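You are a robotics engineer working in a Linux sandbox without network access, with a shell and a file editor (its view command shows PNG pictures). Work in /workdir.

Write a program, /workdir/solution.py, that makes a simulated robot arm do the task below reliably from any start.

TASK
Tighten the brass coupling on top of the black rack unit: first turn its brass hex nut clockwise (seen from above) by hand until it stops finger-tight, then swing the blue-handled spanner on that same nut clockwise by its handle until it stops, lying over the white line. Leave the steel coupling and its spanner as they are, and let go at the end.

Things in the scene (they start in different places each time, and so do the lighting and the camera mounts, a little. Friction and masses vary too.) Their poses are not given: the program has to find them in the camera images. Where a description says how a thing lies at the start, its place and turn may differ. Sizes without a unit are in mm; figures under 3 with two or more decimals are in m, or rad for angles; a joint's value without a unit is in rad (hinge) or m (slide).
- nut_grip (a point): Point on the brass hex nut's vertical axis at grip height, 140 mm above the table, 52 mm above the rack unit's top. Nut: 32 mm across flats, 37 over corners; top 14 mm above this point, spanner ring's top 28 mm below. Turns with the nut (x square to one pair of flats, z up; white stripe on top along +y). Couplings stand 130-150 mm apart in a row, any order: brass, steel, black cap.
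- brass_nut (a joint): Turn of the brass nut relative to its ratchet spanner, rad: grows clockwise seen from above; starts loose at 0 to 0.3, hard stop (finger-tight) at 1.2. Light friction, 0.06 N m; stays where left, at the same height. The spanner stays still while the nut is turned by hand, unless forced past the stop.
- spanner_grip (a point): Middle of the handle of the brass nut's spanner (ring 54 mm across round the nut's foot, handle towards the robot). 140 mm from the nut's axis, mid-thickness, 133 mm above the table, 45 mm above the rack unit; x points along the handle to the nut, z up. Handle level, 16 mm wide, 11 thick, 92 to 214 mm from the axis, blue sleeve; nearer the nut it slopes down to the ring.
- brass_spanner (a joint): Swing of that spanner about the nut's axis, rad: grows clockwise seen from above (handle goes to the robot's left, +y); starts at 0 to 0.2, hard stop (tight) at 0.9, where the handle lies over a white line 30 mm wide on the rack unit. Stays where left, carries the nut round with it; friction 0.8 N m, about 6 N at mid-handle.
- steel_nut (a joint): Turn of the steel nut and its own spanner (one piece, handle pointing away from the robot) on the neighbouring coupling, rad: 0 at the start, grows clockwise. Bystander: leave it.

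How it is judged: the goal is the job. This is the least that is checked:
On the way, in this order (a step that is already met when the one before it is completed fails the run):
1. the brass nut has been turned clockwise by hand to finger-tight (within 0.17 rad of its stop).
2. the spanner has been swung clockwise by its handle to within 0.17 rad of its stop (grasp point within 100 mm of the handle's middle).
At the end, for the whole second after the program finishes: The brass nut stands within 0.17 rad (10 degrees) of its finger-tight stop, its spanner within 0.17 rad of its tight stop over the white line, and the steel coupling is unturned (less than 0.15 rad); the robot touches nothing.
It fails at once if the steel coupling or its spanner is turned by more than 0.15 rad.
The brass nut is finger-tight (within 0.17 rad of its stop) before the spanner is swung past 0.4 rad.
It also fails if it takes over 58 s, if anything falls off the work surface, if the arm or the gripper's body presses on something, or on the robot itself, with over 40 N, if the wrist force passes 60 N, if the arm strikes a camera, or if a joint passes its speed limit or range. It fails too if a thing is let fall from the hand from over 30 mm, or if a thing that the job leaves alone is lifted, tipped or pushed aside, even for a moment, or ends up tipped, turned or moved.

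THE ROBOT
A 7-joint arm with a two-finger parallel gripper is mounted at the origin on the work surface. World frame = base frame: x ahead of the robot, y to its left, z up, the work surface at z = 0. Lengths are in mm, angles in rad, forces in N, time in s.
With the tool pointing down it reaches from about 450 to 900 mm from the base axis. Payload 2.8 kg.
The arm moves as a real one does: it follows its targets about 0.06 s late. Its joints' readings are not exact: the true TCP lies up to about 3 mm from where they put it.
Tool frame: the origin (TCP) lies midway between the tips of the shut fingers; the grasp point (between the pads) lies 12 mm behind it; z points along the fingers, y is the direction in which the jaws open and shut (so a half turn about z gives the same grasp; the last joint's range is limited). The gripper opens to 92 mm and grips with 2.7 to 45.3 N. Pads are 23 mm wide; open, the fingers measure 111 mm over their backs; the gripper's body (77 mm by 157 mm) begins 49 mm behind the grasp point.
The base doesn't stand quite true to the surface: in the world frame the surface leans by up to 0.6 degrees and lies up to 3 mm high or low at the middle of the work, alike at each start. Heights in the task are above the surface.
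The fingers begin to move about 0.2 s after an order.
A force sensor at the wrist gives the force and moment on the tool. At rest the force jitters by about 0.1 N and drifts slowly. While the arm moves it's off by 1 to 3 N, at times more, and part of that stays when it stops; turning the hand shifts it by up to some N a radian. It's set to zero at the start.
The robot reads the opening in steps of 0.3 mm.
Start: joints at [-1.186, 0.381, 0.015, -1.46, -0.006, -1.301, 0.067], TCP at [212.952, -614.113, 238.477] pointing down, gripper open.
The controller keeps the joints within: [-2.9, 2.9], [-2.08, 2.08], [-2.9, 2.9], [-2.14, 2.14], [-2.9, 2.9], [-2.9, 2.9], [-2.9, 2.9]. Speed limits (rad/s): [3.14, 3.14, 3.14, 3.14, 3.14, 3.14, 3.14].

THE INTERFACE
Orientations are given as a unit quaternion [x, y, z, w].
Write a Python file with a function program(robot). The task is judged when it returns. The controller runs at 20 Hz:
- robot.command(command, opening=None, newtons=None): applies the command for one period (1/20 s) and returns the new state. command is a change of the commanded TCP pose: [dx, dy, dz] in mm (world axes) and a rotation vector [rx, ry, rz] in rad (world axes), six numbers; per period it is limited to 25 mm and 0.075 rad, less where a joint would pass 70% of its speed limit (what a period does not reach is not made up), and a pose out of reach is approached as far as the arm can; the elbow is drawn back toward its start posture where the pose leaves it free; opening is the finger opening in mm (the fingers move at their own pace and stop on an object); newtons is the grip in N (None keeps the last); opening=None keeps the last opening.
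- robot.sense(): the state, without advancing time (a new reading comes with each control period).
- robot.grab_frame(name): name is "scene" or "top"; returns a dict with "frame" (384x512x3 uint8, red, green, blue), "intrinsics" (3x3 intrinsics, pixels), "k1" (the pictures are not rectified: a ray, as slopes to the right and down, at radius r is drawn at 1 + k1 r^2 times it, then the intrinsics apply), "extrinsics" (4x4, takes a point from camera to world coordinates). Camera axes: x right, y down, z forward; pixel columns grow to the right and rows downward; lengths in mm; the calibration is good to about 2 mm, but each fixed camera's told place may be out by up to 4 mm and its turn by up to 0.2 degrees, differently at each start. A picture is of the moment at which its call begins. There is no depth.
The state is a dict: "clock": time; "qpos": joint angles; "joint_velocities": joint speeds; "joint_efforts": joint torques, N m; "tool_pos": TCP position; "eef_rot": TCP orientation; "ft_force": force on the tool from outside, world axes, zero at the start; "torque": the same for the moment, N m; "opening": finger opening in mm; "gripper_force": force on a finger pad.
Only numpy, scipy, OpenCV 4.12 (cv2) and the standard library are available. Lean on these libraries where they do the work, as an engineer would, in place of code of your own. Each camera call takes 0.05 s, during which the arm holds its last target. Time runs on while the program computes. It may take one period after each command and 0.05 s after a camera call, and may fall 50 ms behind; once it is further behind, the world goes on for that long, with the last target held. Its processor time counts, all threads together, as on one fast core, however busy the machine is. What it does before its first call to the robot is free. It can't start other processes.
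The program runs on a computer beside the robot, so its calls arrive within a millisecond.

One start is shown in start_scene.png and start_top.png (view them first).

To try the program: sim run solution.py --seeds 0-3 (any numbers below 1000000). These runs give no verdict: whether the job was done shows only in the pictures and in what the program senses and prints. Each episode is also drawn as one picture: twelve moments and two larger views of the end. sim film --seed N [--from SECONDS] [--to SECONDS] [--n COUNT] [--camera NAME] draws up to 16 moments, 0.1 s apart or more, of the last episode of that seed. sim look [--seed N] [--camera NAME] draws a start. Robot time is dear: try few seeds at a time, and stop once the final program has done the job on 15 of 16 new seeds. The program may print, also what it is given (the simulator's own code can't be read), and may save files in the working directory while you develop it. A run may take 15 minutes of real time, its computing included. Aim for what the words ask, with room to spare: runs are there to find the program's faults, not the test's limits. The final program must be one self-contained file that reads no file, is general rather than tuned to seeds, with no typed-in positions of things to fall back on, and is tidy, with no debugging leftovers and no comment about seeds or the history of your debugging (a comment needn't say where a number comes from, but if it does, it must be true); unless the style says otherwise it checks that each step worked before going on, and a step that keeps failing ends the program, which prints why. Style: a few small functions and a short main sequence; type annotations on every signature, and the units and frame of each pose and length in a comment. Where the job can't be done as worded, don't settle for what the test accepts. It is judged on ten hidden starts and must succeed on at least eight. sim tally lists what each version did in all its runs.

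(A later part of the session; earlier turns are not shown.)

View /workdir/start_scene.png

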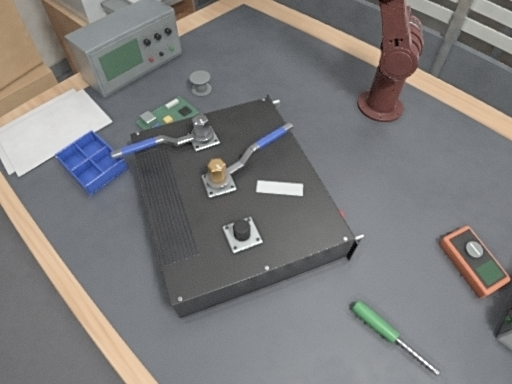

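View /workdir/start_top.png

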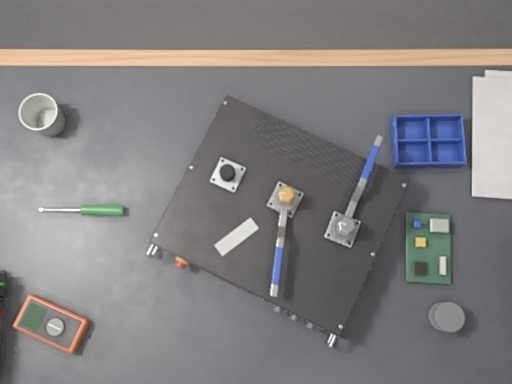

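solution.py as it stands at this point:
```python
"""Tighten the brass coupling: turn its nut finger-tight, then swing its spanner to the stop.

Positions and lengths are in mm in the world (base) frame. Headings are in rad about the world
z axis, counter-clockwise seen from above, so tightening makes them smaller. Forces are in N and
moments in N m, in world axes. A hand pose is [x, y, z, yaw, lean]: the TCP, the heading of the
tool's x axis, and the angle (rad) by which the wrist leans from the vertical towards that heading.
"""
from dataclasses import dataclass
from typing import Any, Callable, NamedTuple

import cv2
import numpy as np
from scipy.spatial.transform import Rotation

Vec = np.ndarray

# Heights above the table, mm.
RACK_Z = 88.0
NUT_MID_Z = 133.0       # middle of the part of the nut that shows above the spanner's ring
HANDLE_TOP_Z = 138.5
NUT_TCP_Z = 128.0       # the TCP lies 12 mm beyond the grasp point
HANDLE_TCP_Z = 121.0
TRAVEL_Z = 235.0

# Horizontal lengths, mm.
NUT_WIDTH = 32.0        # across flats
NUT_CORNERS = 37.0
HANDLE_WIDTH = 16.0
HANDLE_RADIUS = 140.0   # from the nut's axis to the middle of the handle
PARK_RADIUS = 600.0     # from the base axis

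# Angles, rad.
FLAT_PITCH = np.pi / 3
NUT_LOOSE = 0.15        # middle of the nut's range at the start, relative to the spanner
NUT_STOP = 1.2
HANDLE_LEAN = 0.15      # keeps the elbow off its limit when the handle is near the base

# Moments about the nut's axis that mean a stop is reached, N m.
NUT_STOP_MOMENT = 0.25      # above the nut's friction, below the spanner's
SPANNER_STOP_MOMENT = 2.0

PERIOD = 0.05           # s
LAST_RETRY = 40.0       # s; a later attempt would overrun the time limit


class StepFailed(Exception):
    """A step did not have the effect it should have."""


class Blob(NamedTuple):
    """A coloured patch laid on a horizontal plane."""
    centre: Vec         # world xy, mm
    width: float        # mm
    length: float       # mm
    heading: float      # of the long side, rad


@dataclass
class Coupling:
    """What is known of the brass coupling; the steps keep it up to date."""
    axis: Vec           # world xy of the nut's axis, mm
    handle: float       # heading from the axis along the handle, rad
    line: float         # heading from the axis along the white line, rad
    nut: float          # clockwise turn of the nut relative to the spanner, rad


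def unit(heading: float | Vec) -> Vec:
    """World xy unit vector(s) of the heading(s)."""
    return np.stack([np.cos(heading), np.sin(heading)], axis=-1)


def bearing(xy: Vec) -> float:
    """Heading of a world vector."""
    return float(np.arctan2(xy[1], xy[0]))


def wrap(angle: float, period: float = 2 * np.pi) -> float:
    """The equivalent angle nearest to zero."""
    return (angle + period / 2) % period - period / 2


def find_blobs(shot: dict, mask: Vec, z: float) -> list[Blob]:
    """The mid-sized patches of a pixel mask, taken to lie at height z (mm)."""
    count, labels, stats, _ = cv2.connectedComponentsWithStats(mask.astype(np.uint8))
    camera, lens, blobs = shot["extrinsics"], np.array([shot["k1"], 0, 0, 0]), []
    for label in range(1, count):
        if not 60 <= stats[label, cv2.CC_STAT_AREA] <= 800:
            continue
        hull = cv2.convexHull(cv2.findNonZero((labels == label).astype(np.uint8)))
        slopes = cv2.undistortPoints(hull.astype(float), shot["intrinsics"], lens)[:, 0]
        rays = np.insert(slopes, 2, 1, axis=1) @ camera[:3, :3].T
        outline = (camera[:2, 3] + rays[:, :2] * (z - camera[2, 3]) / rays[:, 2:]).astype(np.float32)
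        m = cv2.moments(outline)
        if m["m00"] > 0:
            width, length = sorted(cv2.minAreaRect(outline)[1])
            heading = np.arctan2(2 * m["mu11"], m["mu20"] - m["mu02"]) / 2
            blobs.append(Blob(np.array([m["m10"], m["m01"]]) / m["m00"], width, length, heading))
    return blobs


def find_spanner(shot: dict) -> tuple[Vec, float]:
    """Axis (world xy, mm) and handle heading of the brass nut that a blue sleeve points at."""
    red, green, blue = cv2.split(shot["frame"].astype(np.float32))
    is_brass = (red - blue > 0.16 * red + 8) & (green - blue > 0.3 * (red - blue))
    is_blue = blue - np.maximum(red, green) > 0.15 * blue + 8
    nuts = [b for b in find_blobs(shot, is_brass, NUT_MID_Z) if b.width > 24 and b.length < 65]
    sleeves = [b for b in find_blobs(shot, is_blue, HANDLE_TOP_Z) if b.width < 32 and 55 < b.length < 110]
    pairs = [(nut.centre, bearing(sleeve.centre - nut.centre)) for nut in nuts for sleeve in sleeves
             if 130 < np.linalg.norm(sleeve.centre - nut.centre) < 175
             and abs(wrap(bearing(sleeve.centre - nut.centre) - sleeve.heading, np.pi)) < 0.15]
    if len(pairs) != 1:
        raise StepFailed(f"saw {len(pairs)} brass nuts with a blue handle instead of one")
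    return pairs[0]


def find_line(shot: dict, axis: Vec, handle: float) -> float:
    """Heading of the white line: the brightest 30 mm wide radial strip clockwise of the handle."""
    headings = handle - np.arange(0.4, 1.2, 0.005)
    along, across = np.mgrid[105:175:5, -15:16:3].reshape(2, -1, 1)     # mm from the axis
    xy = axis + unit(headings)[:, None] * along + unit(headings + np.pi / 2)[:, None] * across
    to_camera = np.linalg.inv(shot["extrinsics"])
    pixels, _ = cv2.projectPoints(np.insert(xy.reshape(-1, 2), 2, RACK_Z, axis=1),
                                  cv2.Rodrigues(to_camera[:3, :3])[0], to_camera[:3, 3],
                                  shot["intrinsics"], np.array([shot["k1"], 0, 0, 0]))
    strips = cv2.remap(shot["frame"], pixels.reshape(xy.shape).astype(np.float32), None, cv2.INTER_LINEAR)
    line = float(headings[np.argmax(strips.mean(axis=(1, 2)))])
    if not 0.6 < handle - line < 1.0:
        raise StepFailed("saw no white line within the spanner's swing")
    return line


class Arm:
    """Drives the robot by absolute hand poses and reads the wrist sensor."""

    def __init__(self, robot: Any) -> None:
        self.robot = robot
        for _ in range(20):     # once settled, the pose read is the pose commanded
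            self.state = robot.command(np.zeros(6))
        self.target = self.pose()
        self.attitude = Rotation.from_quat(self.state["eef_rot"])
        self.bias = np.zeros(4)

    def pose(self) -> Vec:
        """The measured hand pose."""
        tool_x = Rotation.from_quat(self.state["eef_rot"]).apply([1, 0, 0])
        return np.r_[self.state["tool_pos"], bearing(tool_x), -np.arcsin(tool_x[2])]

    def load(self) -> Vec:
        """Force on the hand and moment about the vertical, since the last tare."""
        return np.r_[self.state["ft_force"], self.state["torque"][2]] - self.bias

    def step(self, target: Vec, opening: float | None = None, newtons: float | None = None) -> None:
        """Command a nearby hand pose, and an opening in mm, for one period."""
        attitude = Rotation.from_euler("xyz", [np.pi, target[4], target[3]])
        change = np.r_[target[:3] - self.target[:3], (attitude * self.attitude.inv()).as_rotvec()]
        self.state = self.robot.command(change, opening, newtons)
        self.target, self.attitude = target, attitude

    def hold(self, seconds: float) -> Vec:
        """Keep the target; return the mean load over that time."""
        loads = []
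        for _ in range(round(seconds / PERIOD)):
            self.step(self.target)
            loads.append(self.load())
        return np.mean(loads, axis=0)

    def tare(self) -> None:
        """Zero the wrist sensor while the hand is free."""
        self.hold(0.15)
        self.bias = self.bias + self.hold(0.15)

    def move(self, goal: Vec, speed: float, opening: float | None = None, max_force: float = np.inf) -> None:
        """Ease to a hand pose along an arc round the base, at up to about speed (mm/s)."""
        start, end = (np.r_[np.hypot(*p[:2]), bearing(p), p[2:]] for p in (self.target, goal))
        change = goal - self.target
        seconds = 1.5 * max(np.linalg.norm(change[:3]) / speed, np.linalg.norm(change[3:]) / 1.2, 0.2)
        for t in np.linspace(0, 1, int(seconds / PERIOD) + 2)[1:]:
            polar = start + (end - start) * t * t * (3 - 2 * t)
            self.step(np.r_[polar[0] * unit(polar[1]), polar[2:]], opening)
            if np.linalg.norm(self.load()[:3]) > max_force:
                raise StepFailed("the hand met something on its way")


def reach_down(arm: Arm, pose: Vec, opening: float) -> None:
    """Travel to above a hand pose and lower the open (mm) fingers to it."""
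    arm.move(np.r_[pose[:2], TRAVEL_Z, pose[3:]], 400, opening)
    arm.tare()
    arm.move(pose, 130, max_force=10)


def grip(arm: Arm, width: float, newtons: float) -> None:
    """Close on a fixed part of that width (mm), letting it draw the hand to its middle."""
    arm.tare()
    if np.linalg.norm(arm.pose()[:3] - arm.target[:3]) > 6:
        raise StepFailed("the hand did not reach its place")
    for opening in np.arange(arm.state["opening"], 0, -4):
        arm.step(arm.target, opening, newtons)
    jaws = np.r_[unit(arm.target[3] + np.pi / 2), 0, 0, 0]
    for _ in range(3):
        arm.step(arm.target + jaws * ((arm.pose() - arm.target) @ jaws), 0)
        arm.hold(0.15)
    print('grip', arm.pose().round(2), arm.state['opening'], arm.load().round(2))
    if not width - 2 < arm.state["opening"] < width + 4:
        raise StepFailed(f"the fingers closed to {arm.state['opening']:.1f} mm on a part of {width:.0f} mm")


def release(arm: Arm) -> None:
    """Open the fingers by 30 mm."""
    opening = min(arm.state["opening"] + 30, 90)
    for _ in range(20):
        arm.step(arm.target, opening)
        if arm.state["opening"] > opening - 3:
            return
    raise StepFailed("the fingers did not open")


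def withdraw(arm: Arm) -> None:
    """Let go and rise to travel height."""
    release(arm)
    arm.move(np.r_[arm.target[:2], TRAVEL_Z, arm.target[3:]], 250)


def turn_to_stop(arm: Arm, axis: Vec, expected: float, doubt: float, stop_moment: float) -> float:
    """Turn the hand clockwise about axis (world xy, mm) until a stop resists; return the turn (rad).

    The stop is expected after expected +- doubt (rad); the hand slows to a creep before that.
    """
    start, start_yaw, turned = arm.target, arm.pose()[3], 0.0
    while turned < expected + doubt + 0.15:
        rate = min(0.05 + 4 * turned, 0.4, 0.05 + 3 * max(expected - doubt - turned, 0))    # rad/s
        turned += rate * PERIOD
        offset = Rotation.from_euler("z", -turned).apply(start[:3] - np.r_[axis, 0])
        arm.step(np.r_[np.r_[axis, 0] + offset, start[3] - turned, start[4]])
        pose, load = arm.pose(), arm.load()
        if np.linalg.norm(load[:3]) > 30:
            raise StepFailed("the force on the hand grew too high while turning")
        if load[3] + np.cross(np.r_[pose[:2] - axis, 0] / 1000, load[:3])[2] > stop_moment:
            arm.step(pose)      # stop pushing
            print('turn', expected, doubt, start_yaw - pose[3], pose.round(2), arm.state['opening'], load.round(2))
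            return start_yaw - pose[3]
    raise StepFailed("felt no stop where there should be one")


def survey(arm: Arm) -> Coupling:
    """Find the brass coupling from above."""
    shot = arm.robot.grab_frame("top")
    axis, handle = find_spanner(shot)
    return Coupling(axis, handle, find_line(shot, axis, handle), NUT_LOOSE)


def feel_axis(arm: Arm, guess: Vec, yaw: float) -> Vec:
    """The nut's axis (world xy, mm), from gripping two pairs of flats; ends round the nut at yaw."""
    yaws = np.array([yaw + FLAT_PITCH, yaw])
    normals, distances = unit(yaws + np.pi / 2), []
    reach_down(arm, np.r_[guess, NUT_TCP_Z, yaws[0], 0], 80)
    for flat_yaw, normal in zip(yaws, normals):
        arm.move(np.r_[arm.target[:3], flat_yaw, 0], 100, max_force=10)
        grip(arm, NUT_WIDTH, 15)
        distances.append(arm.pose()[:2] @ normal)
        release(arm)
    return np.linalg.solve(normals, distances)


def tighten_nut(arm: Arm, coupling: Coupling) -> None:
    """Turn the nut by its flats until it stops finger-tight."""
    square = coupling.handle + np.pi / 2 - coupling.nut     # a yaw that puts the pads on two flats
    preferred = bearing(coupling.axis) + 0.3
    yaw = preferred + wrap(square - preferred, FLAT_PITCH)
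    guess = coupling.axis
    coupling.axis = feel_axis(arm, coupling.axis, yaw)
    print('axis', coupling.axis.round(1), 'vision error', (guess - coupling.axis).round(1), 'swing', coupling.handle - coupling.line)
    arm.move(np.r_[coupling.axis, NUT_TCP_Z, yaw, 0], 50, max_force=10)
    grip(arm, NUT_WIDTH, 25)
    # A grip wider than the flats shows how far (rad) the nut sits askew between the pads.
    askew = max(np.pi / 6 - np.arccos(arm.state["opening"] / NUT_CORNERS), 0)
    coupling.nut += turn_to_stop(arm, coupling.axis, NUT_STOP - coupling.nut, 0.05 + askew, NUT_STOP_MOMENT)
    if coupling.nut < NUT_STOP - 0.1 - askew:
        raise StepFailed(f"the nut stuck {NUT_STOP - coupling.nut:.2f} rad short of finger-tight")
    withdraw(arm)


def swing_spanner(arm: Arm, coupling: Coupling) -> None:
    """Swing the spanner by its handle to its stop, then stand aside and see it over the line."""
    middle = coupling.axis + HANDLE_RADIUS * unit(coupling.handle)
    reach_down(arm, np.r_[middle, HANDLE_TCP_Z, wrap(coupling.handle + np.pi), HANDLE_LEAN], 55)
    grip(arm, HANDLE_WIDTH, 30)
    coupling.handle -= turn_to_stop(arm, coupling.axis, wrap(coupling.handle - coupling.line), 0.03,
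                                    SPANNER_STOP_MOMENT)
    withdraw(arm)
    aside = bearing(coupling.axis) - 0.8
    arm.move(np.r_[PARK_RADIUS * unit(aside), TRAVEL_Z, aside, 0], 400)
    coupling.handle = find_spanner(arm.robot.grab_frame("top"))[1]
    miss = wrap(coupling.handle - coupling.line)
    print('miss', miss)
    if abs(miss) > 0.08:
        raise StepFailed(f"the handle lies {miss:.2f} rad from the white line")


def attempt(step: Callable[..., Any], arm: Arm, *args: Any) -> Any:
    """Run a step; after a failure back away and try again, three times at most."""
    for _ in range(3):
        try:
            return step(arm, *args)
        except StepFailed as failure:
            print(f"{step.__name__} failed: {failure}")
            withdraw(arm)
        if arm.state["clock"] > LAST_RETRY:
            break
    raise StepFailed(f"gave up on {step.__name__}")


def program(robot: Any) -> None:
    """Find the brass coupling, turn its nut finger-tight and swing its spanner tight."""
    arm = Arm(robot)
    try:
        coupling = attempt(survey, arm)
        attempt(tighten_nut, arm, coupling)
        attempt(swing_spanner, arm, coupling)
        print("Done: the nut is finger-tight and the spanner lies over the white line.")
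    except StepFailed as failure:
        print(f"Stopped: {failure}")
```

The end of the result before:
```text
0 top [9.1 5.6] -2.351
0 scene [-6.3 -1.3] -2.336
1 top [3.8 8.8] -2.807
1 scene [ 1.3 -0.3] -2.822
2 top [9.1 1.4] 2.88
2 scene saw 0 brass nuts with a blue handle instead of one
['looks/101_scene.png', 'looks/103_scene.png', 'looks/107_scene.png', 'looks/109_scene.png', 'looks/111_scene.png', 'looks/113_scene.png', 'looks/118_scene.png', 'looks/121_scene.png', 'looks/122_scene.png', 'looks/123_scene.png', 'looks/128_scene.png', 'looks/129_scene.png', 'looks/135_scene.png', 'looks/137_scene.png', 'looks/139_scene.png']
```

```bash
cd /workdir; python3 - <<'E'
s=open('solution.py').read()
def rep(a,b):
    global s
    assert s.count(a)==1,a
    s=s.replace(a,b)
rep('''        for _ in range(20):     # once settled, the pose read is the pose commanded
            self.state = robot.command(np.zeros(6))
''','''        # The pose read matches the pose commanded only once the arm has moved and settled.
        for rise in [2.0] * 5 + [0.0] * 22:
            self.state = robot.command([0, 0, rise, 0, 0, 0])
''')
rep('''    for opening in np.arange(arm.state["opening"], 0, -4):
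        arm.step(arm.target, opening, newtons)
    jaws = np.r_[unit(arm.target[3] + np.pi / 2), 0, 0, 0]
    for _ in range(3):
        arm.step(arm.target + jaws * ((arm.pose() - arm.target) @ jaws), 0)
        arm.hold(0.15)
''','''    jaws = np.r_[unit(arm.target[3] + np.pi / 2), 0, 0, 0]
    for opening in np.arange(arm.state["opening"], width - 24, -3):
        push = arm.load()[:2] @ jaws[:2]
        arm.step(arm.target + jaws * GIVE * (push - np.clip(push, -2, 2)), max(opening, 0), newtons)
    for _ in range(2):
        arm.step(arm.target + jaws * ((arm.pose() - arm.target) @ jaws), 0)
        arm.hold(0.15)
''')
rep('''        if load[3] + np.cross(np.r_[pose[:2] - axis, 0] / 1000, load[:3])[2] > stop_moment:
''','''        lever = pose[:2] + SENSOR_SETBACK * np.sin(pose[4]) * unit(pose[3]) - axis
        if load[3] + np.cross(np.r_[lever, 0] / 1000, load[:3])[2] > stop_moment:
''')
rep('# Horizontal lengths, mm.','# Lengths, mm.')
rep('''PARK_RADIUS = 600.0     # from the base axis
''','''PARK_RADIUS = 600.0     # from the base axis
SENSOR_SETBACK = 165.0  # from the TCP back along the tool to the wrist sensor
''')
rep('SPANNER_STOP_MOMENT = 2.0','SPANNER_STOP_MOMENT = 1.7')
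rep('''PERIOD = 0.05 ''','''GIVE = 0.12             # mm per period that the closing hand yields for each N of push
PERIOD = 0.05 ''')
rep('''axis, NUT_STOP - coupling.nut, 0.05 + askew''','''axis, NUT_STOP - coupling.nut, 0.04 + askew''')
rep('''coupling.line), 0.03,''','''coupling.line), 0.02,''')
open('solution.py','w').write(s)
E
sed -i 's/^_program = program/_program = program; np.set_printoptions(suppress=True)/' wrap.txt
cat solution.py wrap.txt > dev.py; sim run dev.py --seeds 108,133,135,101
```

```text
seed 108: ran (31.3 s)
  peaks (forces smoothed over 0.04 s; joint_speed as a share of its limit): {'wrist_N': 12.88, 'joint_speed': 0.36}
  printed:
    grip [566.27  32.43 127.43   1.44   0.  ] 32.592 [-3.53 -0.4   3.26 -0.05]
    grip [567.14  33.74 127.4    0.4   -0.  ] 32.592 [ 5.2   1.37 -5.11 -0.03]
    axis [566.4  33.4] vision error [ 3.7 -1. ] swing 0.7300000000000004
    grip [566.46  33.43 127.7    0.4    0.  ] 32.256 [ 0.14  0.37  0.14 -0.05]
    turn 1.05 0.051634242522014616 1.0152922960292874 [566.45  33.47 127.74  -0.62   0.  ] 32.256 [0.33 1.06 0.96 0.27]
    grip [426.08  30.86 120.4    0.02   0.15] 15.792 [-0.63  0.88  0.22 -0.39]
    turn 0.7300000000000004 0.02 0.73993637248983 [460.16 125.09 121.11  -0.72   0.15] 15.792 [-8.64 -3.49  8.89  0.77]
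    miss 0.0015719037451304985
    Done: the nut is finger-tight and the spanner lies over the white line.
    log 3
seed 133: ran (32.15 s)
  peaks (forces smoothed over 0.04 s; joint_speed as a share of its limit): {'wrist_N': 18.89, 'joint_speed': 0.35}
  printed:
    grip [619.61 106.45 127.51   1.57  -0.  ] 31.919999999999998 [-2.34  2.69  3.65 -0.02]
    grip [621.1  103.37 127.73   0.52  -0.  ] 31.919999999999998 [ 2.84  0.17 -1.94  0.  ]
    axis [619.6 102.5] vision error [9.2 2.5] swing 0.7600000000000002
    grip [619.67 102.5  127.7    0.52   0.  ] 31.919999999999998 [-0.06  0.25 -0.   -0.  ]
    turn 1.05 0.04 1.0524694955491944 [619.65 102.55 127.74  -0.53   0.  ] 31.919999999999998 [0.88 1.52 0.99 0.35]
    grip [481.    81.37 120.47   0.15   0.15] 15.792 [-1.46 -0.1  -0.97 -0.03]
    turn 0.7600000000000002 0.02 0.7758125610408949 [505.42 183.83 121.16  -0.63   0.15] 15.792 [-7.54 -3.86  8.58  0.84]
    miss -0.0002441748660171328
    Done: the nut is finger-tight and the spanner lies over the white line.
    log 5
seed 135: ran (32.2 s)
  peaks (forces smoothed over 0.04 s; joint_speed as a share of its limit): {'wrist_N': 20.07, 'joint_speed': 0.38}
  printed:
    grip [ 655.91 -260.12  127.44    0.82    0.  ] 31.919999999999998 [-4.34  1.74  5.23 -0.05]
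    grip [ 656.67 -259.59  127.55   -0.23   -0.  ] 31.919999999999998 [ 1.68 -0.48 -1.62 -0.05]
    axis [ 656.5 -259.5] vision error [ 4.2 -5. ] swing 0.8250000000000002
    grip [ 656.55 -259.62  127.7    -0.23    0.  ] 31.919999999999998 [-0.1   0.03  0.08 -0.03]
    turn 1.05 0.04 1.0216911309415286 [ 656.51 -259.64  127.78   -1.25    0.  ] 31.919999999999998 [0.25 0.91 0.64 0.38]
    grip [ 531.06 -322.    120.79    0.44    0.15] 15.792 [ 1.48 -1.83 -0.77  0.35]
    turn 0.8250000000000002 0.02 0.8683086857692751 [ 526.22 -208.16  121.46   -0.42    0.15] 16.464 [-2.22 -4.53  5.22  1.23]
    miss -0.0017054722695668545
    Done: the nut is finger-tight and the spanner lies over the white line.
    log 6
seed 101: ran (32.25 s)
  peaks (forces smoothed over 0.04 s; joint_speed as a share of its limit): {'wrist_N': 8.08, 'joint_speed': 0.38}
  printed:
    grip [ 610.56 -251.77  127.52    0.51    0.  ] 31.919999999999998 [-4.15  2.44  4.62  0.04]
    grip [ 609.21 -255.57  127.67   -0.54   -0.  ] 31.919999999999998 [ 2.76 -3.12 -2.34 -0.02]
    axis [ 606.6 -254. ] vision error [ 5.3 -0.7] swing 0.7500000000000004
    grip [ 606.64 -254.13  127.7    -0.54    0.  ] 31.919999999999998 [-0.09 -0.23 -0.49  0.04]
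    turn 1.05 0.04 1.0448117141365758 [ 606.43 -254.13  127.7    -1.58    0.  ] 31.919999999999998 [ 2.94 -0.01  0.11  0.27]
    grip [ 468.05 -275.16  120.81    0.13    0.15] 15.792 [ 0.22 -1.38  0.31  0.33]
    turn 0.7500000000000004 0.02 0.7995288638224501 [ 492.33 -172.84  121.54   -0.67    0.15] 16.464 [-1.33 -4.06  5.25  1.28]
    miss -0.000720101842372145
    Done: the nut is finger-tight and the spanner lies over the white line.
    log 4
seed 101 drawn, picture: /workdir/pics/film_11_101.png
seed 108 drawn, picture: /workdir/pics/film_11_108.png
seed 133 drawn, picture: /workdir/pics/film_11_133.png
seed 135 drawn, picture: /workdir/pics/film_11_135.png
4 run
```

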